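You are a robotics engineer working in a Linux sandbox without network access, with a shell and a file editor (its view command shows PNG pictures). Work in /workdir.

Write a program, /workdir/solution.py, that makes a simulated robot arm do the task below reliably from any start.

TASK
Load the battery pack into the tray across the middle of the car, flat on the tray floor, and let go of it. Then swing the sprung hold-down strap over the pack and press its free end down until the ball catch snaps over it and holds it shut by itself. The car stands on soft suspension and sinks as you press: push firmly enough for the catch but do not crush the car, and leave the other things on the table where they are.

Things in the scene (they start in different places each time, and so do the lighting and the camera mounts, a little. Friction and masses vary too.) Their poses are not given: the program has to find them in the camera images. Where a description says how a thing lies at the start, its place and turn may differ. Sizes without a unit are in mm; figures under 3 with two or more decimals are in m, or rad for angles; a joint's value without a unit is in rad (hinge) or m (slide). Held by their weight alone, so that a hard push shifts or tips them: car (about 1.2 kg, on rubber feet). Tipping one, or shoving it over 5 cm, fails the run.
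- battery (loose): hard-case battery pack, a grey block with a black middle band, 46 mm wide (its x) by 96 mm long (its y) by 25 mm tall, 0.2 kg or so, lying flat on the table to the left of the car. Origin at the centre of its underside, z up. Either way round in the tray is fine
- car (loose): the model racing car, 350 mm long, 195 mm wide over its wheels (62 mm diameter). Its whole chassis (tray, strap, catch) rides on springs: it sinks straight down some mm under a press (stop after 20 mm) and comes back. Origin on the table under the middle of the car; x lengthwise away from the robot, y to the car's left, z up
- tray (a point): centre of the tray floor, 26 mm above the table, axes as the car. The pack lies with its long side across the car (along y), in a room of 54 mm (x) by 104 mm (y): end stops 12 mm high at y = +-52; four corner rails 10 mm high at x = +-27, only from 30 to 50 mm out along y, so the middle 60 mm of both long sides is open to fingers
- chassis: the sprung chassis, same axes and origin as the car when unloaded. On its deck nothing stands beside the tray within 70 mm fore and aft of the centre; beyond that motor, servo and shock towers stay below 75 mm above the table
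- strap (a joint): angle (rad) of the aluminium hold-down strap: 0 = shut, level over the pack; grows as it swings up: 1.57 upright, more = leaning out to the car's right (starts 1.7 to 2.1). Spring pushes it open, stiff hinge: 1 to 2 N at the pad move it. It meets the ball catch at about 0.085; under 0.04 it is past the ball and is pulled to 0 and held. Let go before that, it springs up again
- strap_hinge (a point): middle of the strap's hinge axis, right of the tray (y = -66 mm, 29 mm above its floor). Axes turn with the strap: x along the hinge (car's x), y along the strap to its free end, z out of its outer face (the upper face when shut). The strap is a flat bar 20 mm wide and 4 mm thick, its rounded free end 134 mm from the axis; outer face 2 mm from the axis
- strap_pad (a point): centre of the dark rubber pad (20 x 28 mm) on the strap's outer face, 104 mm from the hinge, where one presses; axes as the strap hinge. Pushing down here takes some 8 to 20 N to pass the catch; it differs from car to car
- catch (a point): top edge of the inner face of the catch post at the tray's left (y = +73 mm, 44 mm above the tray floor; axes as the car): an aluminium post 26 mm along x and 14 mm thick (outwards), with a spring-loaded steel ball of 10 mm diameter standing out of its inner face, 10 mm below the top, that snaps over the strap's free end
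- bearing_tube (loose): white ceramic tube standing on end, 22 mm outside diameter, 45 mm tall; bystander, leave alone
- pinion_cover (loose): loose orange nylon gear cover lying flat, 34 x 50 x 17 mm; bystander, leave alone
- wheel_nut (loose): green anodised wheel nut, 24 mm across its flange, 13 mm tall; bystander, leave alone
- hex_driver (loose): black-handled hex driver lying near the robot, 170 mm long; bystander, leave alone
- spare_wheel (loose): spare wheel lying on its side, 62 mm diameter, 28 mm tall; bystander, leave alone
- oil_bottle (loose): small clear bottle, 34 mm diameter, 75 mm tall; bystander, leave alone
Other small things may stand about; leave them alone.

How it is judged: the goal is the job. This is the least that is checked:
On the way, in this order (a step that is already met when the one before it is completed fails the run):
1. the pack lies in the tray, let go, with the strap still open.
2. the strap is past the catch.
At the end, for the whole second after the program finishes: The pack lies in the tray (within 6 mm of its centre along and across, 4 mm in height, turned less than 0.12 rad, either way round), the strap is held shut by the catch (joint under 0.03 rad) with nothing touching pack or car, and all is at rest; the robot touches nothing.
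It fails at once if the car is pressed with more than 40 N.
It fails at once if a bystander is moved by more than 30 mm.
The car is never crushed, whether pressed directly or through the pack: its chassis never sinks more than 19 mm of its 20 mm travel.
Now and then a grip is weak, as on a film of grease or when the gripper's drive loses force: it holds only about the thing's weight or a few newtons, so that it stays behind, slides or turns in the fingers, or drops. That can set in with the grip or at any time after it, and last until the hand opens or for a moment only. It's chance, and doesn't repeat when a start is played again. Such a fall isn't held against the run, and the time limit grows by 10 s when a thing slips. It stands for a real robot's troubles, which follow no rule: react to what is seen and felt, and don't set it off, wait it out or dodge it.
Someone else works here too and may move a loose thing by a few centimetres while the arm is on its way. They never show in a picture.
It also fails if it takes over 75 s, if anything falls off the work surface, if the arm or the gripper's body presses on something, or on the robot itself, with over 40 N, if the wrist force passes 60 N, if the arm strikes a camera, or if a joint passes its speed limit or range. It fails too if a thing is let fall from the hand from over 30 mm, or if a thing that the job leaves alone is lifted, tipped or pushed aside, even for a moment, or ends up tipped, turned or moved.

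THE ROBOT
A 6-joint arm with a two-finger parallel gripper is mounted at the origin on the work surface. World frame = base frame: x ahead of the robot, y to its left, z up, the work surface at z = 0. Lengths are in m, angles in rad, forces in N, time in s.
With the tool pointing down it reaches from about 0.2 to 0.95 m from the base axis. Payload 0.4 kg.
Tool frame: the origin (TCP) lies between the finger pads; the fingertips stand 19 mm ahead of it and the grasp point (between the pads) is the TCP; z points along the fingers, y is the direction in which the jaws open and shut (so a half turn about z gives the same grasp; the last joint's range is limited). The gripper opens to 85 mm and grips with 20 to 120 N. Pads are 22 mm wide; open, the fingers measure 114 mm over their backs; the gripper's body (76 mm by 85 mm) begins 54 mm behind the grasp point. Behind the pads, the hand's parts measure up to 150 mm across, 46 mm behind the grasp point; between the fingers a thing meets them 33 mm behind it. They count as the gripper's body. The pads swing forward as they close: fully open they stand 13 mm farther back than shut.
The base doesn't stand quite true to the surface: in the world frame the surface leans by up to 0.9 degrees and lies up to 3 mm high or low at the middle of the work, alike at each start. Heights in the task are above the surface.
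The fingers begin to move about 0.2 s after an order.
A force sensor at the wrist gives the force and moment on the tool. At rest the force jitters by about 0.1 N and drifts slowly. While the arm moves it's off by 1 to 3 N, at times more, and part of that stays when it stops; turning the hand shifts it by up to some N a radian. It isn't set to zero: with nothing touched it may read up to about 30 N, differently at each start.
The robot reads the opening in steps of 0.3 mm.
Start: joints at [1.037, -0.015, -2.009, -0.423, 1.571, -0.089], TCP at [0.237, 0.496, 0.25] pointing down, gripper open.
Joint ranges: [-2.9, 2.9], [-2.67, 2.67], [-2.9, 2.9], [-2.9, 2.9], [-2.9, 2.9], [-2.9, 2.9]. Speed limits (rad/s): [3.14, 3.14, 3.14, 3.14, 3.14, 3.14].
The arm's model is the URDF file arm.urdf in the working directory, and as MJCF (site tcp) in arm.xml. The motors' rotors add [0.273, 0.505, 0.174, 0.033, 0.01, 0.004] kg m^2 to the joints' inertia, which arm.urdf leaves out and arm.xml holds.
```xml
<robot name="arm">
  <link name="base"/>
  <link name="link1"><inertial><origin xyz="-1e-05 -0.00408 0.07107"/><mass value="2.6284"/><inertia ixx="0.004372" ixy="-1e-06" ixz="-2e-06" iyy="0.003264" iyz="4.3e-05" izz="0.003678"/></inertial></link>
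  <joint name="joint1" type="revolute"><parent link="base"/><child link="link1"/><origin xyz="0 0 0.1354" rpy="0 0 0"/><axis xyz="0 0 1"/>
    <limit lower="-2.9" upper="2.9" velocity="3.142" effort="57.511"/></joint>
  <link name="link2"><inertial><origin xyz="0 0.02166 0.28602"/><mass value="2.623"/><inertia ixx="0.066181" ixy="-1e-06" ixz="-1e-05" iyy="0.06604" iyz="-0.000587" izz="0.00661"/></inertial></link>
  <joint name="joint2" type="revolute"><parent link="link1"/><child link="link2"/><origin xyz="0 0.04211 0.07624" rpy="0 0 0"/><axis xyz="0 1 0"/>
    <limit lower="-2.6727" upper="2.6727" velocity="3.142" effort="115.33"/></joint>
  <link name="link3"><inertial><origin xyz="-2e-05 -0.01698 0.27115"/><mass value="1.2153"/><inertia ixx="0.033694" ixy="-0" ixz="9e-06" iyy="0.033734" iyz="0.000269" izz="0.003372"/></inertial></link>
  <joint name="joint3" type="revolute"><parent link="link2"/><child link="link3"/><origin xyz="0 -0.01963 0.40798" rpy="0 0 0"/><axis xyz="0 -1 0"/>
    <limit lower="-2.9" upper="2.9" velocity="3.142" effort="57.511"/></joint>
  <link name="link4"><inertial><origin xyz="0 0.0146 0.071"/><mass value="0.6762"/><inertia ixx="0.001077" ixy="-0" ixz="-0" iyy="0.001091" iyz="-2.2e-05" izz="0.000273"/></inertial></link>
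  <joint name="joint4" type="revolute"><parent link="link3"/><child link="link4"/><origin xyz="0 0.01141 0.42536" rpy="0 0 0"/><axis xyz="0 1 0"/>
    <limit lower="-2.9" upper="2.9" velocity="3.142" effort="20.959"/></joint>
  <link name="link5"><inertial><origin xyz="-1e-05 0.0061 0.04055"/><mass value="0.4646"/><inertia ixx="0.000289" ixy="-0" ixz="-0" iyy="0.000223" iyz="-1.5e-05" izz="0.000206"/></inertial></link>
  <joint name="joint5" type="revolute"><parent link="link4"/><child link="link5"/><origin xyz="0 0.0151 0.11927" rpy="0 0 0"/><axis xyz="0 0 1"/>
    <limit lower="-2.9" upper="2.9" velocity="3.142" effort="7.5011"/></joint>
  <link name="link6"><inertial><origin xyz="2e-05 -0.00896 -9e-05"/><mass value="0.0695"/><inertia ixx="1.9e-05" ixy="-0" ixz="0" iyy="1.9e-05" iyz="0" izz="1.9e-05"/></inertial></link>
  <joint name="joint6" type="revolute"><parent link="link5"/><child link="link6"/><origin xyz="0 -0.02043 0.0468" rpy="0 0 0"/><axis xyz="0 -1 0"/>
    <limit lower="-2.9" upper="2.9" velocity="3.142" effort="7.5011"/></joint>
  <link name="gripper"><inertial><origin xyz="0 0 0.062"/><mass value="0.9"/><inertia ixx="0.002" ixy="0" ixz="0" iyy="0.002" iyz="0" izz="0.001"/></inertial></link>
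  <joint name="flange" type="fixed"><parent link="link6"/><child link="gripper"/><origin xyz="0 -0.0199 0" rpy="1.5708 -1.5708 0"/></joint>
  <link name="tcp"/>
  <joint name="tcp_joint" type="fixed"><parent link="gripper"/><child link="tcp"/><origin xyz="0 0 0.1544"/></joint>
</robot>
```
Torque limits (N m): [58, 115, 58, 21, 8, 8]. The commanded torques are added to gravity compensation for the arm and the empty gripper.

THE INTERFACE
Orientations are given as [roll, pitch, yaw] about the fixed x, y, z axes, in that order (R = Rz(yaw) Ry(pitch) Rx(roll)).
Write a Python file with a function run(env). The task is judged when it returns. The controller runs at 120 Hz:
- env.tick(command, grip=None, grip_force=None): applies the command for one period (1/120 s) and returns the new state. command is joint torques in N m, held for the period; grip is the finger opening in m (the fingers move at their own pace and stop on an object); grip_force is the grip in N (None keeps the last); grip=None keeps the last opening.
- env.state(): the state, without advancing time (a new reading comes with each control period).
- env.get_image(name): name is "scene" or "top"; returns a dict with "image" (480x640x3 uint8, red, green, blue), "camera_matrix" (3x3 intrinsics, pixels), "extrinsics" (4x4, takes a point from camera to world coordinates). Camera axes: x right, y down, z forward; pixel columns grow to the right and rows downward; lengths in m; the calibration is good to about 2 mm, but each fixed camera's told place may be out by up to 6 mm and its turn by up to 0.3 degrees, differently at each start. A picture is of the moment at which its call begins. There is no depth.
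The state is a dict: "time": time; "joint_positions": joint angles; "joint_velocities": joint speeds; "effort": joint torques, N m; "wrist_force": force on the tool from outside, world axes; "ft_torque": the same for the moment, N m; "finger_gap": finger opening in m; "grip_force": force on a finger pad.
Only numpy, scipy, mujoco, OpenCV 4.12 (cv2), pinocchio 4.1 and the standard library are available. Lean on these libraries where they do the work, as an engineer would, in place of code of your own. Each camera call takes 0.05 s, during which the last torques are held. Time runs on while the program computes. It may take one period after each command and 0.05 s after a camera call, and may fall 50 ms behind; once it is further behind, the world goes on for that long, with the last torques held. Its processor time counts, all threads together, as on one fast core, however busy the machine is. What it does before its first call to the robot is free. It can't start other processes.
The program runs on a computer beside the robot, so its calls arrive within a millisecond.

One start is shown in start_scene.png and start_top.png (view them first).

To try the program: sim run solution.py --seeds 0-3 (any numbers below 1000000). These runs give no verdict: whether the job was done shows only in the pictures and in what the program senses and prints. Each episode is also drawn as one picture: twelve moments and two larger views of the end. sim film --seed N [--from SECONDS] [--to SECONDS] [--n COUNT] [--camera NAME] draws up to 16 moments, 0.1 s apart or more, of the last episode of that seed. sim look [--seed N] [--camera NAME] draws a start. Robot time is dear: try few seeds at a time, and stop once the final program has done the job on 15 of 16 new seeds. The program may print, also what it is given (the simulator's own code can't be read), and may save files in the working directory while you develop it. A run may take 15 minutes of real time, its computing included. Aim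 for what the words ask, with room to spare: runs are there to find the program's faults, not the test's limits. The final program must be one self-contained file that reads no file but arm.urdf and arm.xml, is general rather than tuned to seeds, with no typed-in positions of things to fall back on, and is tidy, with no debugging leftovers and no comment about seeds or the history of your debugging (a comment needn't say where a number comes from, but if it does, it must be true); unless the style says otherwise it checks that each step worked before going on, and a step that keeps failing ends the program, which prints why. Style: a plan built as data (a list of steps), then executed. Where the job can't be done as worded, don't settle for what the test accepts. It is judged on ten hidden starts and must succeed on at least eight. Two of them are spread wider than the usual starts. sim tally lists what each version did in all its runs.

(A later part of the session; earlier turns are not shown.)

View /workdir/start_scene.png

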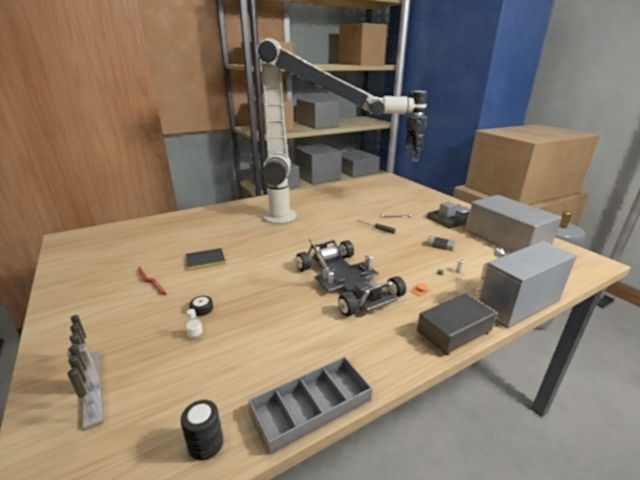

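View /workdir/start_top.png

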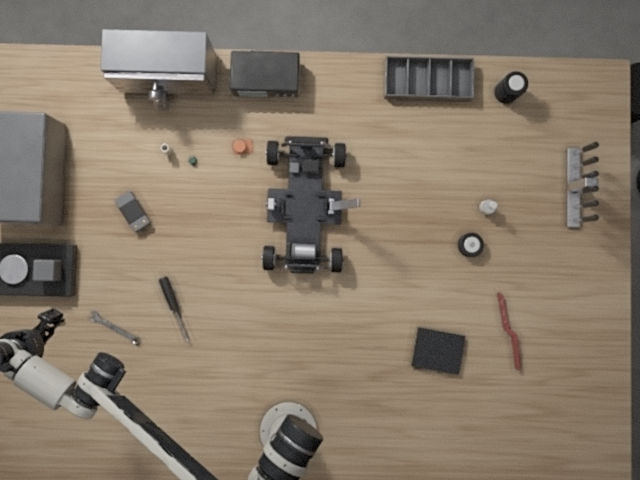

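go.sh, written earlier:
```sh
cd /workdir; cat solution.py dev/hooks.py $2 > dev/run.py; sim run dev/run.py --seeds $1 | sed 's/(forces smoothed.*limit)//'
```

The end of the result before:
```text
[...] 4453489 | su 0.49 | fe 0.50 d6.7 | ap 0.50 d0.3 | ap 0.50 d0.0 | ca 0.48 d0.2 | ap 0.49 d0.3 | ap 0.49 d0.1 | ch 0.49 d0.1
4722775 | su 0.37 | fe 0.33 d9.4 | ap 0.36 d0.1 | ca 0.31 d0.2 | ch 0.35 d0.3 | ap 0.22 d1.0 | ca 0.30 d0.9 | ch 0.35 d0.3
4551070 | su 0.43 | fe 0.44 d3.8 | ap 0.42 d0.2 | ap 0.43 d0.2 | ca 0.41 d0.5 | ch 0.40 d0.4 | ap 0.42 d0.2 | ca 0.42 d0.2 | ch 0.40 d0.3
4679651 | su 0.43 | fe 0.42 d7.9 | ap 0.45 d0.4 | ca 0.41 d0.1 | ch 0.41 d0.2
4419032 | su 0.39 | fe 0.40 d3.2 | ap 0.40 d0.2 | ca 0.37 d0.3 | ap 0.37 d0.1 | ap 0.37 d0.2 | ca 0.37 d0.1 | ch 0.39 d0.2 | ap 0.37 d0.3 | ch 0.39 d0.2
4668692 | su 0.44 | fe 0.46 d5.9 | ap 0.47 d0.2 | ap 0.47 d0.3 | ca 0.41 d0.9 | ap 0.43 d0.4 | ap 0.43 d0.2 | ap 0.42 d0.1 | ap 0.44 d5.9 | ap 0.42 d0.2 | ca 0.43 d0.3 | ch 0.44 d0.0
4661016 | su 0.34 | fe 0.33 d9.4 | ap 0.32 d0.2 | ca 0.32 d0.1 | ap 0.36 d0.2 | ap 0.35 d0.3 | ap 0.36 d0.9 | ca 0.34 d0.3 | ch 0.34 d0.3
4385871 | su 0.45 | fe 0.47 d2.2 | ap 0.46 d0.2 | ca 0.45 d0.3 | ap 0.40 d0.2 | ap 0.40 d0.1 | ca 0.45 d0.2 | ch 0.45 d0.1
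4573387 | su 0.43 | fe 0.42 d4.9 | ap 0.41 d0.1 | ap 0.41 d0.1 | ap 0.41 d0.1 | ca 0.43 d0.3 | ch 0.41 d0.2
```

```bash
cd /workdir; bash dev/go.sh 115; python3 dev/c.py 1; python3 dev/d.py 1; cat > dev/e.py <<'E'
from off import *
T=[]
for f,D in runs(1):
  for e,s in looks(D):
    if s['t']>17:
        T+=[pc(v,s['car']@SEAT,r,480) for v,r in zip(e.views.values(),(85,40))]
sheet(T[:12],4,'pics/a.png')
E
python3 dev/e.py
```

View /workdir/pics/a.png

```text
seed 115: ran (44.43 s)
  peaks : {'wrist_N': 18.62, 'joint_speed': 0.6}
  printed:
    5.9 calibrate cal[0.2 0.2 0.2] cal[0.1 0.  0.1]
    13.1 approach pack pack [-43.2 511.6 -25. ] mm [ 0.   0.  48.3] deg d=8
    22.5 seat pack car [ 612.2 -189.7    0.8] dz -1.4
    26.5 check pack [-0.1  2.4  9.9] mm [17.4 -7.9  1.9] deg
    'check pack' failed: the pack does not lie flat in the tray
    29.6 approach pack pack [-0.4  2.  10.2] mm [17.5 -8.1  1.2] deg d=0
    35.9 seat pack car [ 612.5 -190.2    0.8] dz 22.2
    'seat pack' failed: the pack met something above the tray
    39.0 approach pack pack [-24.5 170.2 -26.8] mm [0. 0. 0.] deg d=0
    'approach pack' failed: the car is not to be seen
    Stopped: the pack is not to be seen lying face up
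    id 4355367 t 43.1 maxdt 0.058
seed 115 drawn, picture: /workdir/pics/film_63_115.png
1 run
4355367 | su 0.39 | fe 0.40 d0.8 | ap 0.41 d0.2 | ca 0.33 d0.3 | ch 0.38 d0.3 | ap 0.23 d0.4 | ca 0.34 d0.7 | ap FAIL | ap 0.20 d29.7
Traceback (most recent call last):
  File "/workdir/dev/d.py", line 6, in <module>
    top=e.views['top'];car=e.car(s['car']);P=e.unhidden(grey_spots(top,.025,.005))-.0125*EZ;r=[]
                           ~~~~~^^^^^^^^^^
  File "/workdir/solution.py", line 587, in car
    require(score > 0.15, "the car is not to be seen")
    ~~~~~~~^^^^^^^^^^^^^^^^^^^^^^^^^^^^^^^^^^^^^^^^^^^
  File "/workdir/solution.py", line 65, in require
    raise StepFailed(complaint)
solution.StepFailed: the car is not to be seen
```

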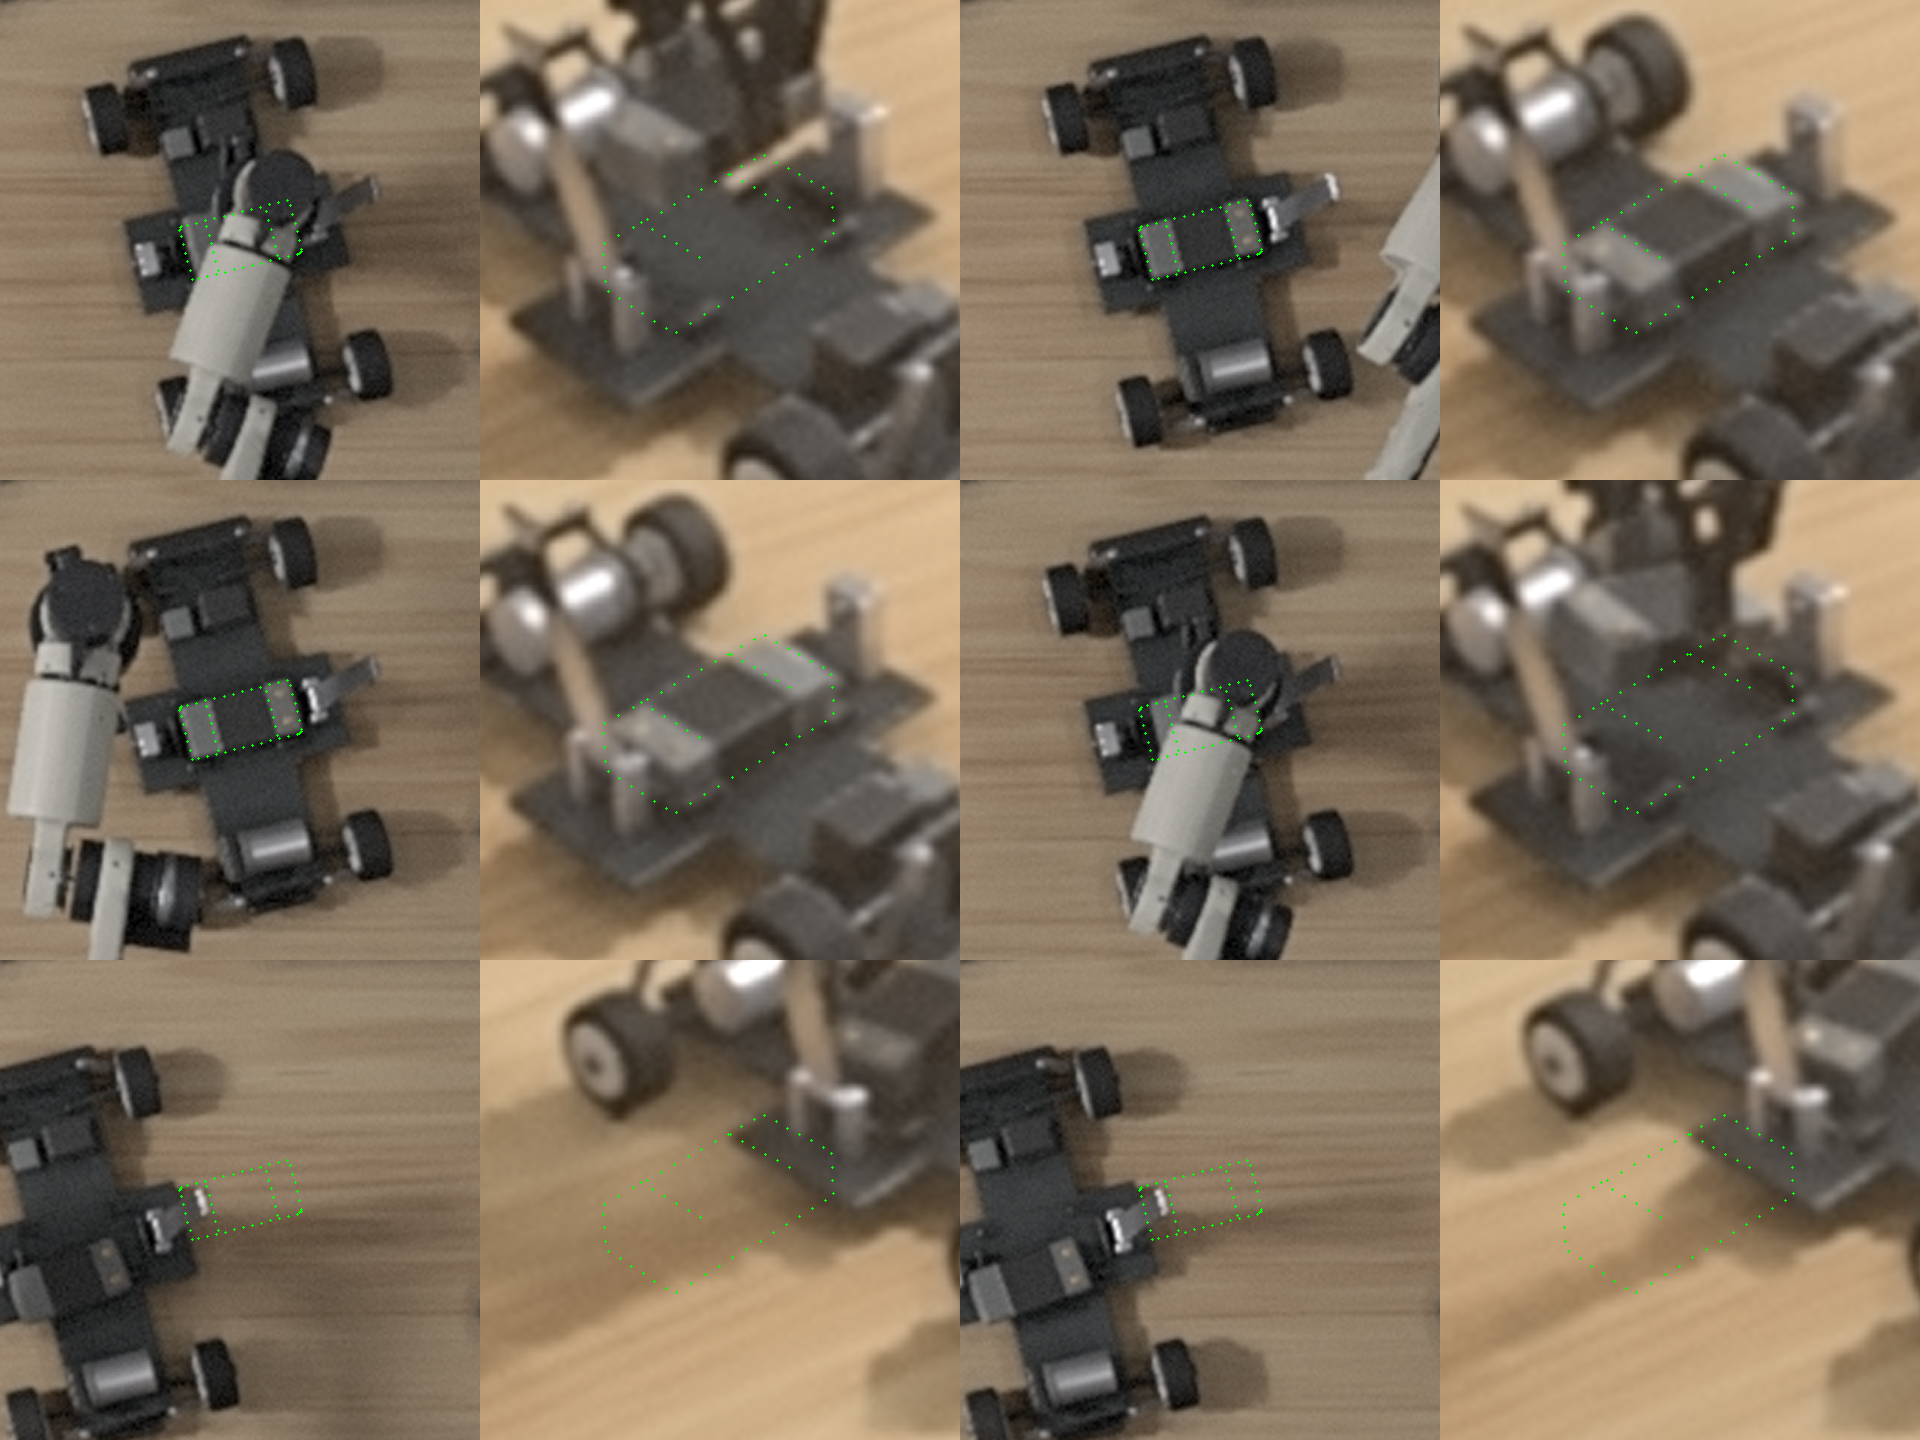

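```bash
cd /workdir; cp solution.py dev/v9.py; PYTHONPATH=dev python3 - <<'E'
from ed import Ed
e=Ed('solution.py')
e.rep("class Eyes:",'''def pack_ends_score(view, pose):
    """Scores poses near pose by the grey ends of the top face, which show on the dark car.

    Contrast is capped, so that the car's own outline cannot draw the fit away.
    """
    band, rim = [], []
    for side in (EY, -EY):
        inner, outer = (grid([-PACK_HALF[0], PACK_HALF[0]], [y * side[1]], [PACK_HALF[2]])
                        for y in (BAND_HALF, PACK_HALF[1]))
        band.append((*inner, side))
        rim += [(*outer, -side), (inner[0], outer[0], EX), (inner[1], outer[1], -EX)]
    band, rim = view.straddle(pose, band), view.straddle(pose, rim)

    def score(poses):
        at_band, at_rim = (np.tanh(view.contrast(poses, pairs)[0] / 0.15) for pairs in (band, rim))
        return at_band.mean(1) + np.maximum(at_rim, -0.6 * at_rim).mean(1)

    return score


class Eyes:''')
e.rep("above, aside = pack_score(top, start), pack_score(scene, start)","above, aside = pack_ends_score(top, start), pack_ends_score(scene, start)")
e.rep("fit_both(lift, [MM, MM, 0.5 * MM, 0, 0, 0.02])","fit_both(lift, [MM, MM, MM, 0, 0, 0.02])")
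e.rep('''    def pack(self, car, near=None):
        """Pose of the pack, lying on the table or anywhere on the car."""''','''    def pack(self, car, near=None, felt_flat=False):
        """Pose of the pack, lying on the table or anywhere on the car."""''')
e.rep("        propped = highest(","        if felt_flat:\n            return flat[1]\n        propped = highest(")
e.rep("        self.clutter = None ","        self.felt_flat = False     # whether it was just let go bearing on the tray floor\n        self.clutter = None ")
e.rep("self.eyes.pack(self.car, self.pack)\n","self.eyes.pack(self.car, self.pack, self.felt_flat)\n        self.felt_flat = False\n")
e.rep('''fingers")

    def release_pack''','''fingers")
        self.felt_flat = abs(arm.pose[2, 3] - self.tray_pose()[2, 3]) < 3.5 * MM

    def release_pack''')
e.rep("CARRY_HEIGHT = 110 * MM   # TCP height at which the pack clears the car\n","CARRY_HEIGHT = 122 * MM   # TCP height at which the pack clears the car\nDANGLE_HEIGHT = 160 * MM  # the same for a pack that hangs askew in the fingers\n")
e.cut("        def must_halt","        self.locate_car()",'''        def must_halt():
            if self.holds_pack():
                self.pack = self.below_hand()
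            short_of_car = self.leftward(arm.goal) > BESIDE_CAR + 30 * MM
            return arm.snagged() or (arm.grip_is_weak() and short_of_car)

        halted = arm.move(over_tray, 0.25, must_halt, braking=0.15, bow=self.clearest_bow(over_tray))
        require(not halted, "the grip went weak or the pack caught on something")
''')
e.rep("    def grip_is_weak",'''    def snagged(self):
        return np.linalg.norm(self.force[:2]) > BUMP_FORCE

    def grip_is_weak''')
e.rep('''        arm.rise(CARRY_HEIGHT)
        arm.move(placed(arm.goal, spot), speed=0.25)
''','''        if self.leftward(arm.goal) < BESIDE_CAR:
            arm.rise(DANGLE_HEIGHT)
        over_spot = at_height(placed(arm.goal, spot), arm.goal[2, 3])
        require(not arm.move(over_spot, 0.2, arm.snagged, braking=0.1), "the pack caught on something")
''')
e.save()
E
cat > dev/g.py <<'E'
from off import *
import v9
np.set_printoptions(precision=1,suppress=True,linewidth=170)
H=solution.highest;R=[]
def h(r):
    x=H(r);R.append(x);return x
solution.highest=h;F=[]
for f,D in runs():
    L=D['log'];M=D['marks']
    for (n,t),(_,t2) in zip(M,M[1:]):
        if n=='carry pack':
            l=L[(L[:,0]>t)&(L[:,0]<min(t2,t+2.5))];F.append(np.hypot(*[np.convolve(l[:,i],np.ones(4)/4) for i in(7,8)]).max())
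    for e,s in looks(D):
        if s['step'] in('check pack','approach pack') and s['t']>19:
            near=s['car']@SEAT if s['step']=='check pack' else s['pack']
            try: p=e.pack(s['car'],near)
            except StepFailed: continue
            if at_car(s['car'],p)[0]: print(f[7:14],s['step'][:2],'%.2f'%(R[-1][0]/R[-2][0]),rel(s['car']@SEAT,p),'  old',rel(s['car']@SEAT,v9.Eyes.pack(e,s['car'],near)))
print(np.sort(F))
E
OMP_NUM_THREADS=1 python3 dev/g.py
```

```text
4516133 ch 1.01 [ 0.1 -0.6 -1.2  0.   0.  -0.2]   old [ 0.2 -0.6  1.1 -0.  -0.  -0.1]
4344097 ch 1.01 [ 1.6  0.2 -0.2  0.   0.   0.5]   old [ 0.9 -0.2  0.8  0.   0.   0.8]
4355138 ch 1.00 [-0.1  0.3 -1.8  0.   0.   0.3]   old [-0.1  0.1  0.5  0.   0.   0.9]
4589551 ch 1.03 [ 1.2 -0.3 -1.1  0.   0.   0.2]   old [1.2 0.  0.4 0.  0.  1.3]
4459139 ch 1.02 [ 0.2 -0.1 -0.3  0.   0.   0. ]   old [ 0.6 -0.3  1.7  0.   0.   0.9]
4442346 ch 1.01 [ 1.7  0.2 -0.4  0.   0.   1. ]   old [1.  0.1 0.8 0.  0.  2.1]
4714325 ch 1.04 [ 0.5 -0.5 -2.8  0.   0.   0.5]   old [ 1.  -0.6 -2.2  0.   0.  -0.5]
4309781 ch 1.05 [ 0.6 -0.2 -2.   0.   0.  -0.3]   old [ 0.7 -0.1 -2.1  0.   0.  -0.2]
4663006 ch 1.01 [ 0.7  0.7 -2.3  0.   0.  -0.4]   old [ 1.   1.  -1.4  0.   0.  -1.1]
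4448415 ch 1.01 [ 1.7 -1.2 -3.3  0.   0.  -2.8]   old [ 0.8 -1.2 -1.7 -0.   0.  -1.8]
4415211 ch 1.03 [ 0.9  0.1 -1.5  0.   0.   0.8]   old [ 0.2 -0.2 -0.5  0.   0.   0.3]
4538985 ch 1.01 [ 1.7  0.8 -2.4  0.   0.  -0.3]   old [ 1.   0.6 -0.2  0.   0.   0.6]
4713593 ap 1.32 [-48.9 128.7 -20.3 -19.7 -31.  -25.7]   old [-50.6 130.3 -18.7 -17.3 -30.5 -23. ]
4713593 ap 1.30 [-50.1 131.  -18.  -12.6 -32.6 -23.6]   old [-51.2 132.1 -26.8   0.   -0.  -25. ]
4713593 ch 1.01 [ 1.9  1.5 -2.9  0.   0.  -2. ]   old [ 1.5  1.  -0.5  0.   0.  -1.3]
4687882 ch 1.02 [ 0.7  0.4 -1.4  0.   0.   1. ]   old [1.1 0.1 0.3 0.  0.  1. ]
4655253 ap 1.15 [-0.1 13.7  4.7  6.6 -0.  14.7]   old [-1.1 13.6  5.5  8.4 -0.  14.9]
4655253 ap 1.16 [-0.5 12.8  4.5  6.7  0.3 15.1]   old [-1.4 12.6  5.   9.1  0.1 15.3]
4655253 ch 1.01 [ 2.5  0.6 -2.   0.   0.  -0.7]   old [ 1.   0.6 -1.1  0.   0.   0.4]
4453489 ap 1.02 [ 5.1  0.1 -2.  -0.  -0.   0.3]   old [ 4.2 -0.2  0.3  0.   0.   0.5]
4453489 ap 1.02 [ 4.8 -0.1 -1.9 -0.  -0.  -0.7]   old [ 4.6 -0.2 -0.2  0.   0.   0.5]
4453489 ch 1.01 [ 5.2  0.  -2.1  0.   0.   0.1]   old [ 4.4 -0.3  0.2  0.   0.   0.5]
4722775 ch 1.30 [  0.3  -7.2   3.6 -10.6  -0.9   0.3]   old [ 0.2 -6.7  4.9 -9.3 -3.2  0.5]
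4722775 ap 1.30 [  0.5  -6.9   3.5 -10.6  -1.3   0.4]   old [ 0.3 -6.4  4.7 -9.3 -3.1  0.7]
4722775 ch 1.02 [ 0.6 -0.1 -2.6  0.   0.  -0.1]   old [-0.1 -0.3 -1.4  0.   0.   1.3]
4551070 ch 1.21 [-0.1 19.2  4.9 10.7 -0.2  0.1]   old [-0.8 19.5  7.3 13.4 -4.8  0.4]
4551070 ap 1.21 [ 0.4 19.4  4.9 11.  -0.9  0.1]   old [-0.4 19.8  7.7 14.2 -4.9  0.3]
4551070 ch 1.00 [ 1.  -1.  -2.2  0.   0.   0.6]   old [-0.1 -0.6 -0.7  0.   0.   1. ]
4679651 ch 1.01 [ 0.9 -1.6 -2.9  0.   0.   0.3]   old [ 0.3 -1.6 -0.1  0.   0.   0.4]
4419032 ap 1.01 [ 3.5  3.2 -1.   0.   0.   2.4]   old [3.6 3.3 1.4 0.  0.  2.5]
4419032 ap 1.01 [ 3.5  3.2 -0.9  0.   0.   2.2]   old [ 3.5  3.3  1.3 -0.  -0.   2.7]
4419032 ch 1.01 [ 0.6  0.7 -3.4  0.   0.  -0.1]   old [ 1.1 -0.2  0.8 -1.1 -9.9  0.8]
4419032 ap 1.01 [ 0.8  0.2 -1.5  0.   0.   0.1]   old [ 0.9 -0.   1.1  0.   0.   0.7]
4419032 ch 1.01 [ 0.4  0.4 -1.8  0.   0.   0.3]   old [-0.2  0.2  0.4  0.   0.   0.7]
4668692 ap 1.02 [-59.3  54.3  -2.1   0.    0.   -9. ]   old [-59.5  54.   -1.3   0.    0.   -8.7]
4668692 ap 1.03 [-59.   54.1  -2.    0.    0.   -8.3]   old [-59.3  54.9  -2.    0.    0.   -7.3]
4668692 ap 1.03 [-60.   53.7  -2.1   0.    0.   -6.4]   old [-60.7  54.1  -1.6   0.    0.   -4.7]
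4668692 ch 1.03 [ 1.  -0.4 -1.7  0.   0.  -1.7]   old [ 0.9 -0.8 -1.2  0.   0.  -1.7]
4661016 ap 1.14 [-48.8   4.    2.5  -1.9 -16.8  -1. ]   old [-52.8   4.6  -3.   -0.    0.    0.6]
4661016 ap 1.13 [-48.7   4.    2.7  -2.2 -16.8  -0.4]   old [-50.1   3.9   3.2  -2.2 -14.8  -0.1]
4661016 ap 1.12 [-48.9   3.6   2.5  -1.8 -17.2  -0.8]   old [-53.4   4.6  -2.7   0.    0.    1.2]
4661016 ch 1.02 [ 0.9  0.5 -3.4  0.  -0.  -0.1]   old [ 0.5  0.2 -1.6  0.   0.  -0.2]
4385871 ap 1.08 [-15.5  18.2   4.8   0.    0.   -2.2]   old [-14.1  18.5   4.6   0.    0.   -3.2]
4385871 ap 1.09 [-14.3  19.4   5.2   5.7  -3.4  -3. ]   old [-14.2  18.6   4.7   0.    0.   -3. ]
4385871 ch 1.02 [-1.   2.2 -1.8  0.   0.   1.1]   old [-0.4  2.2 -1.8  0.   0.   1.4]
4573387 ch 1.01 [ 0.5  0.1 -1.2  0.   0.  -0.4]   old [ 0.1 -0.2 -0.   0.   0.   0.7]
4355367 ch 1.00 [ 1.6 -1.7 -0.4  0.   0.   1. ]   old [ 0.2  2.3  9.9 17.4 -7.9  1.9]
4355367 ap 1.00 [ 1.  -1.6 -0.6  0.   0.   0.5]   old [-0.2  2.3 10.2 17.5 -8.1  1.6]
[1.  1.6 2.7 2.7 2.8 2.8 2.9 2.9 3.  3.  3.1 3.1 3.1 3.2 3.3 3.4 3.4 3.4 3.5 3.6 3.6 3.7 3.7 3.7 3.7 3.8 3.8 4.  4.1 4.2 4.3 4.4 4.6 4.8 5.3 5.8]
```

```bash
cd /workdir; PYTHONPATH=dev python3 - <<'E'
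from ed import Ed
e=Ed('solution.py')
e.cut("        if not at_car(car, pose)[0]:\n            options","\n\n# ------------------------------------------------------------------- the job",'''        def refined(level):
            return search(pack_score(top, level), level, [MM, MM, 0, 0, 0, 0.02], idle)[1]

        def fit_both(lift, spread):
            start = lying_at(car[2, 3] + lift)
            above, aside = pack_ends_score(top, start), pack_ends_score(scene, start)
            return search(lambda poses: above(poses) + aside(poses), start, spread, idle, count=110)

        if not at_car(car, pose)[0]:
            options = np.array([lying_at(z) for z in np.arange(-9, 9, 0.25) * MM])
            return refined(best_of(pack_score(scene, pose), options)[1])
        flat, lift = max((fit_both(lift, [MM, MM, MM, 0, 0, 0.02])[0], lift)
                         for lift in (0, TRAY_FLOOR))
        if not felt_flat:
            score, propped = highest(fit_both(z * MM, [1.5 * MM, 1.5 * MM, 6 * MM, 0.2, 0.15, 0.03])
                                     for z in (15, 32, 46, 60))
            if score > 1.07 * flat:
                return propped
        return refined(lying_at(car[2, 3] + lift))
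''')
e.rep("[y * side[1]], [PACK_HALF[2]])","[y * side[1]], [11 * MM])")
e.rep("self.force[:2]) > BUMP_FORCE","self.force[:2]) > SNAG_FORCE")
e.rep("BUMP_FORCE = 8.0\n","BUMP_FORCE = 8.0\nSNAG_FORCE = 9.0\n")
e.save()
E
bash dev/go.sh 115 | grep -v -e printed -e ' calibrate' -e '^1 run' -e drawn
echo "pitch:0.5 drop:0.14" > data/modes; for s in 24 25; do bash dev/go.sh $s dev/inj.py | grep -v -e printed -e ' calibrate' -e '^1 run' -e 'check strap ball'; done
```

```text
seed 115: ran (41.03 s)
  peaks : {'wrist_N': 22.87, 'joint_speed': 0.61}
    13.2 approach pack pack [-43.6 511.6 -25. ] mm [ 0.   0.  49.5] deg d=8
    23.0 seat pack car [ 612.5 -189.8    0.7] dz -1.3
    26.7 check pack [ 2.7 -1.9  0. ] mm [0.  0.  1.3] deg
    35.1 press strap ball 6.0 low -6.9 peak 23.1 side 8.7
    36.7 check strap ball -2.5 low -2.6 peak 5.3 side 3.5
    Done: the pack is in the tray and the strap is latched
    id 4355367 t 39.7 maxdt 0.058
seed 24: ran (55.99 s)
  peaks : {'wrist_N': 21.71, 'joint_speed': 0.61}; upsets: ['battery was moved 35 mm at 1.8 s']
    INJECT pitch:0.5
    14.8 approach pack pack [-93.3 556.5 -26. ] mm [ 0.   0.  41.6] deg d=38
    23.3 seat pack car [ 516.8 -195.3    2. ] dz 17.5
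    27.2 check pack [ 1.5 -2.   6. ] mm [-9.7 -0.5  0.8] deg
    'check pack' failed: the pack does not lie flat in the tray
    30.3 approach pack pack [ 1.4 -1.7  6. ] mm [-9.7 -0.6  0.7] deg d=0
    38.3 seat pack car [ 516.6 -195.     2. ] dz 2.4
    42.0 check pack [-0.1  1.2 -0. ] mm [ 0.  0. -1.] deg
    50.2 press strap ball 5.5 low -6.2 peak 21.4 side 6.8
    Done: the pack is in the tray and the strap is latched
    id 4563207 t 54.7 maxdt 0.058
seed 24 drawn, picture: /workdir/pics/film_65_24.png
seed 25: ran (51.19 s)
  peaks : {'wrist_N': 16.25, 'joint_speed': 0.56}
    INJECT drop:0.14
    13.1 approach pack pack [-255.5  447.9  -21.6] mm [ 0.   0.  56.9] deg d=9
    'carry pack' failed: the pack has left the fingers
    25.1 approach pack pack [-56.3  12.3   4.2] mm [-8.6 -0.2 13.1] deg d=54
    33.6 seat pack car [ 591.6 -107.5    1.1] dz 4.3
    37.7 check pack [2.2 1.3 0. ] mm [ 0.   0.  -0.5] deg
    45.6 press strap ball 5.2 low -3.9 peak 16.0 side 5.5
    Done: the pack is in the tray and the strap is latched
    id 4420709 t 49.9 maxdt 0.058
seed 25 drawn, picture: /workdir/pics/film_66_25.png
```

```bash
cd /workdir; PYTHONPATH=dev python3 - <<'E'
from ed import Ed
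e=Ed('solution.py')
e.rep("self.felt_flat)\n        self.felt_flat = False\n","self.felt_flat)\n")
e.cut('        """Whether the pack was seen level and',"    def strap_pose",'''        """Whether the pack was seen level in the tray.

        Unless it was felt to bear on the floor, it must be too well centred to be on a rail.
        """
        error = np.linalg.inv(self.car @ SEAT) @ self.pack
        shift, turn = (5.5 * MM, 0.11) if self.felt_flat else (3.2 * MM, 0.07)
        return (np.all(abs(error[:3, 3]) < (shift, shift, 4 * MM))
                and abs(wrap(yaw_of(error), np.pi)) < turn and abs(error[2, 1]) < 0.11)

''')
e.rep('''        require(self.pack_is_seated(), "the pack does not lie flat in the tray")
''','''        if not self.pack_is_seated():
            self.felt_flat = False
            raise StepFailed("the pack does not lie flat in the tray")
''')
e.save()
E
sim run solution.py --seeds 200-215 | sed 's/(forces smoothed.*limit)//' | grep -v printed | tee data/final.txt | grep -v drawn; python3 dev/ends.py data/final.txt; sim tally | tail -5; grep -n -i -e seed -e debug -e 'open(' solution.py; python3 - <<'E'
import re
t=open('/workdir/solution.py').read()
print('unused:',[n for n in set(re.findall(r'def (\w+)',t)+re.findall(r'^([A-Z_]+) =',t,re.M)) if len(re.findall(r'\b'+n+r'\b',t))<2])
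E
```

View /workdir/pics/a.png

```text
seed 200: ran (38.41 s)
  peaks : {'wrist_N': 18.79, 'joint_speed': 0.52}
    Done: the pack is in the tray and the strap is latched
seed 201: ran (38.96 s)
  peaks : {'wrist_N': 22.82, 'joint_speed': 0.6}
    Done: the pack is in the tray and the strap is latched
seed 202: ran (52.68 s)
  peaks : {'wrist_N': 18.39, 'joint_speed': 0.61}
    'grasp pack' failed: the grip did not hold
    'grasp pack' failed: the grip did not hold
    Done: the pack is in the tray and the strap is latched
seed 203: ran (46.04 s)
  peaks : {'wrist_N': 14.1, 'joint_speed': 0.61}; upsets: ['battery was moved 23 mm at 2.2 s']
    'grasp pack' failed: the grip did not hold
    Done: the pack is in the tray and the strap is latched
seed 204: ran (37.57 s)
  peaks : {'wrist_N': 14.56, 'joint_speed': 0.52}
    Done: the pack is in the tray and the strap is latched
seed 205: ran (55.73 s)
  peaks : {'wrist_N': 20.26, 'joint_speed': 0.55}; upsets: ['battery was moved 21 mm at 2.0 s']
    'check pack' failed: the pack does not lie flat in the tray
    Done: the pack is in the tray and the strap is latched
seed 206: ran (42.3 s)
  peaks : {'wrist_N': 14.22, 'joint_speed': 0.68}; upsets: ['battery was moved 22 mm at 2.4 s']
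    Done: the pack is in the tray and the strap is latched
seed 207: ran (39.52 s)
  peaks : {'wrist_N': 18.35, 'joint_speed': 0.6}; upsets: ['battery was moved 16 mm at 2.1 s']
    Done: the pack is in the tray and the strap is latched
seed 208: ran (39.01 s)
  peaks : {'wrist_N': 17.53, 'joint_speed': 0.64}
    Done: the pack is in the tray and the strap is latched
seed 209: ran (41.34 s)
  peaks : {'wrist_N': 16.26, 'joint_speed': 0.61}
    Done: the pack is in the tray and the strap is latched
seed 210: ran (39.09 s)
  peaks : {'wrist_N': 22.07, 'joint_speed': 0.6}; upsets: ['battery was moved 23 mm at 1.9 s']
    Done: the pack is in the tray and the strap is latched
seed 211: ran (47.78 s)
  peaks : {'wrist_N': 18.96, 'joint_speed': 0.61}; upsets: ['battery was moved 22 mm at 2.3 s']
    'grasp pack' failed: the grip did not hold
    Done: the pack is in the tray and the strap is latched
seed 212: ran (39.65 s)
  peaks : {'wrist_N': 21.68, 'joint_speed': 0.62}
    Done: the pack is in the tray and the strap is latched
seed 213: ran (37.9 s)
  peaks : {'wrist_N': 21.52, 'joint_speed': 0.6}
    Done: the pack is in the tray and the strap is latched
seed 214: ran (43.79 s)
  peaks : {'wrist_N': 17.93, 'joint_speed': 0.69}; upsets: ['battery was moved 24 mm at 1.9 s']
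    Done: the pack is in the tray and the strap is latched
seed 215: ran (44.01 s)
  peaks : {'wrist_N': 21.47, 'joint_speed': 0.72}; upsets: ['battery was moved 25 mm at 2.0 s']
    Done: the pack is in the tray and the strap is latched
16 run
version 9, solution.py: 16 runs, on seeds 100-115; peak wrist force 24 N, highest fall 15 mm, largest shift of a thing to be left alone 0 mm
version 10, dev/run.py: 1 runs, on seeds 115; peak wrist force 19 N, highest fall 15 mm, largest shift of a thing to be left alone 0 mm
version 11, dev/run.py: 1 runs, on seeds 115; peak wrist force 23 N, highest fall 0 mm, largest shift of a thing to be left alone 0 mm
version 12, dev/run.py: 2 runs, on seeds 24-25; peak wrist force 22 N, highest fall 37 mm, largest shift of a thing to be left alone 0 mm
version 13, solution.py as it stands: 16 runs, on seeds 200-215; peak wrist force 23 N, highest fall 1 mm, largest shift of a thing to be left alone 0 mm
unused: ['run']
```

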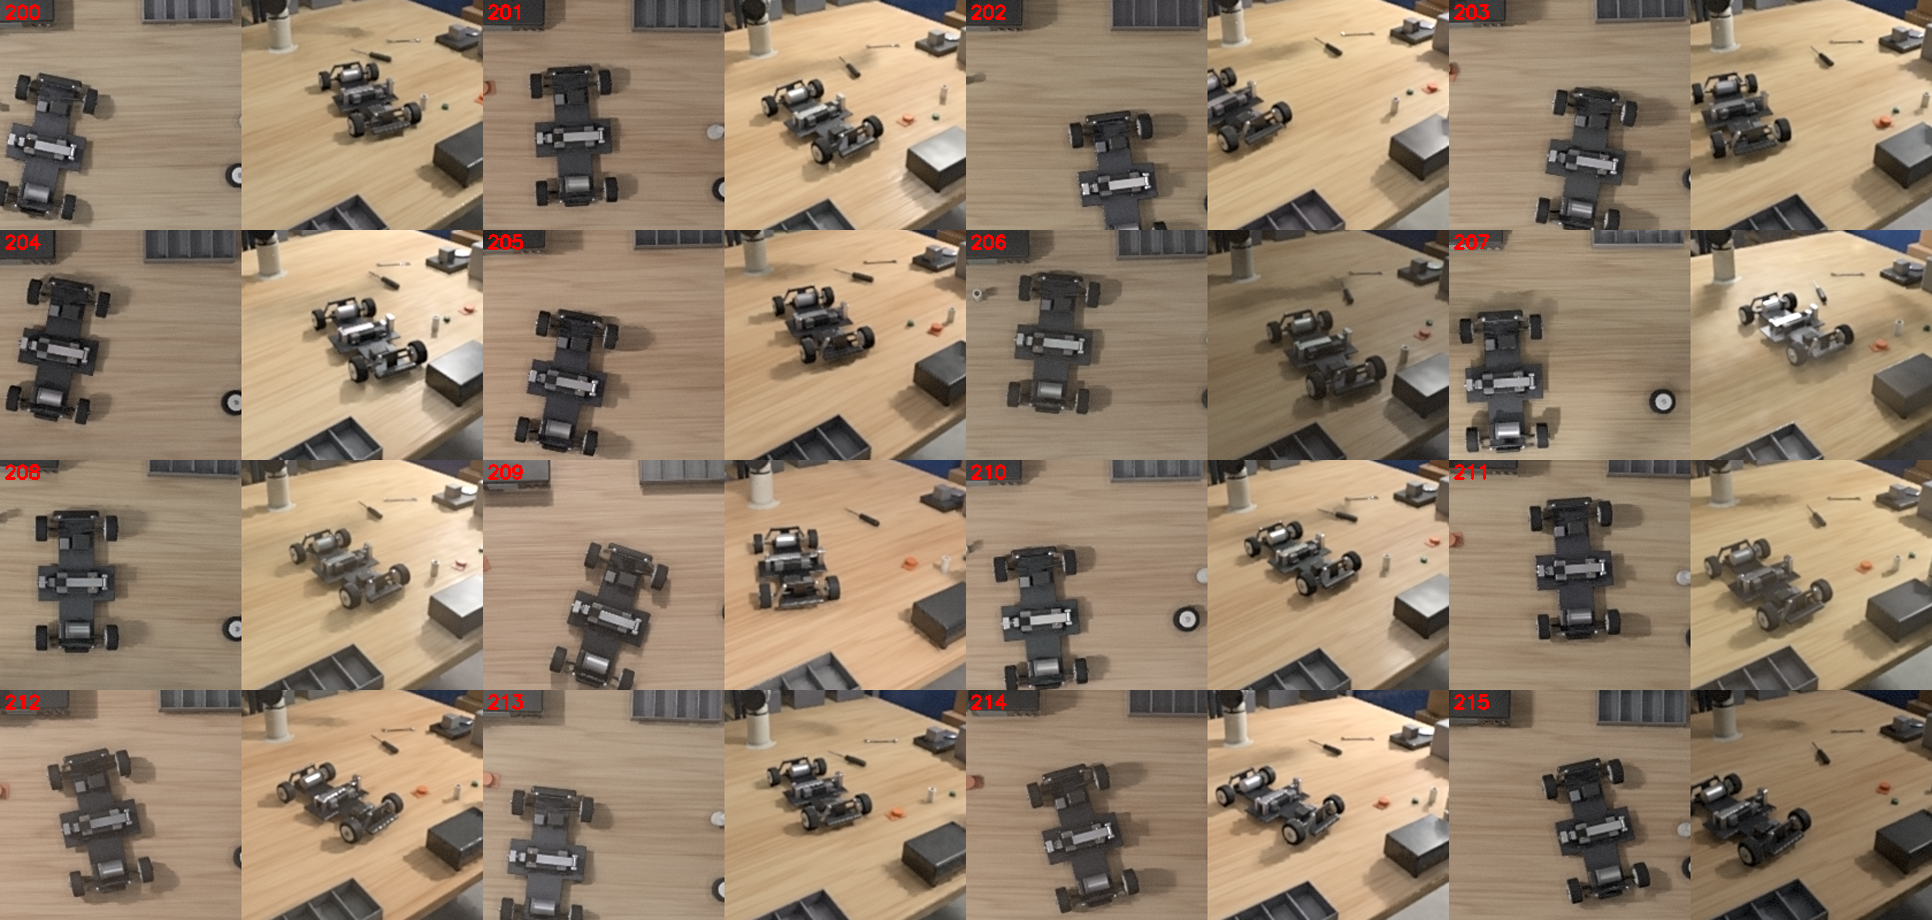

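```bash
cd /workdir; f=$(sim film --seed 205 --from 28 --to 43.5 --n 2 --camera scene | grep -o '/workdir/pics/\S*'); g=$(sim film --seed 205 --from 28 --to 43.5 --n 2 --camera top | grep -o '/workdir/pics/\S*'); python3 -c "
import cv2,numpy as np
a=np.vstack([cv2.imread('$f'),cv2.imread('$g')]);s=1800/a.shape[1];cv2.imwrite('pics/b.png',cv2.resize(a,None,fx=s,fy=s,interpolation=cv2.INTER_CUBIC))"
```

View /workdir/pics/b.png

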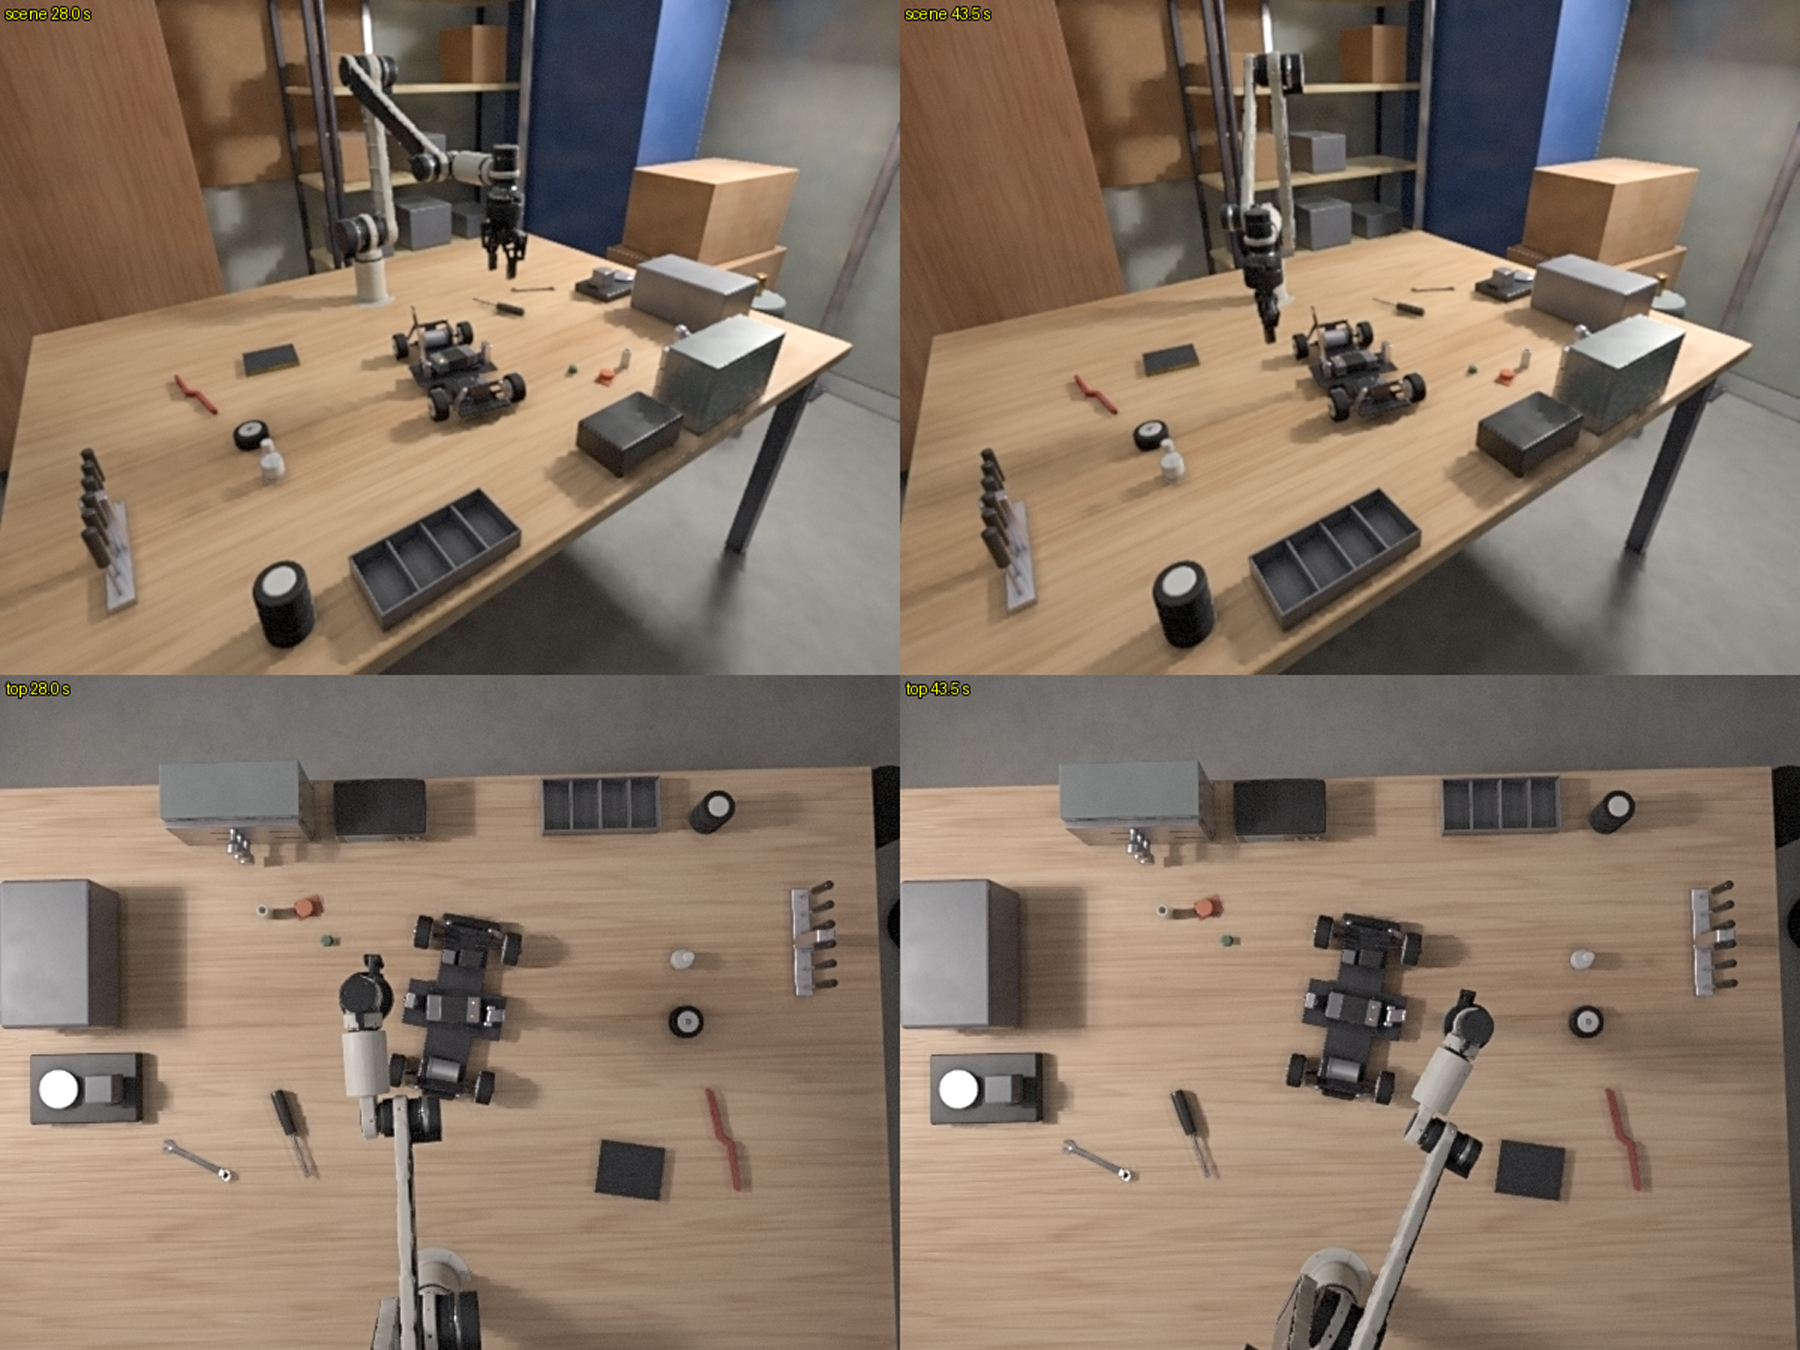

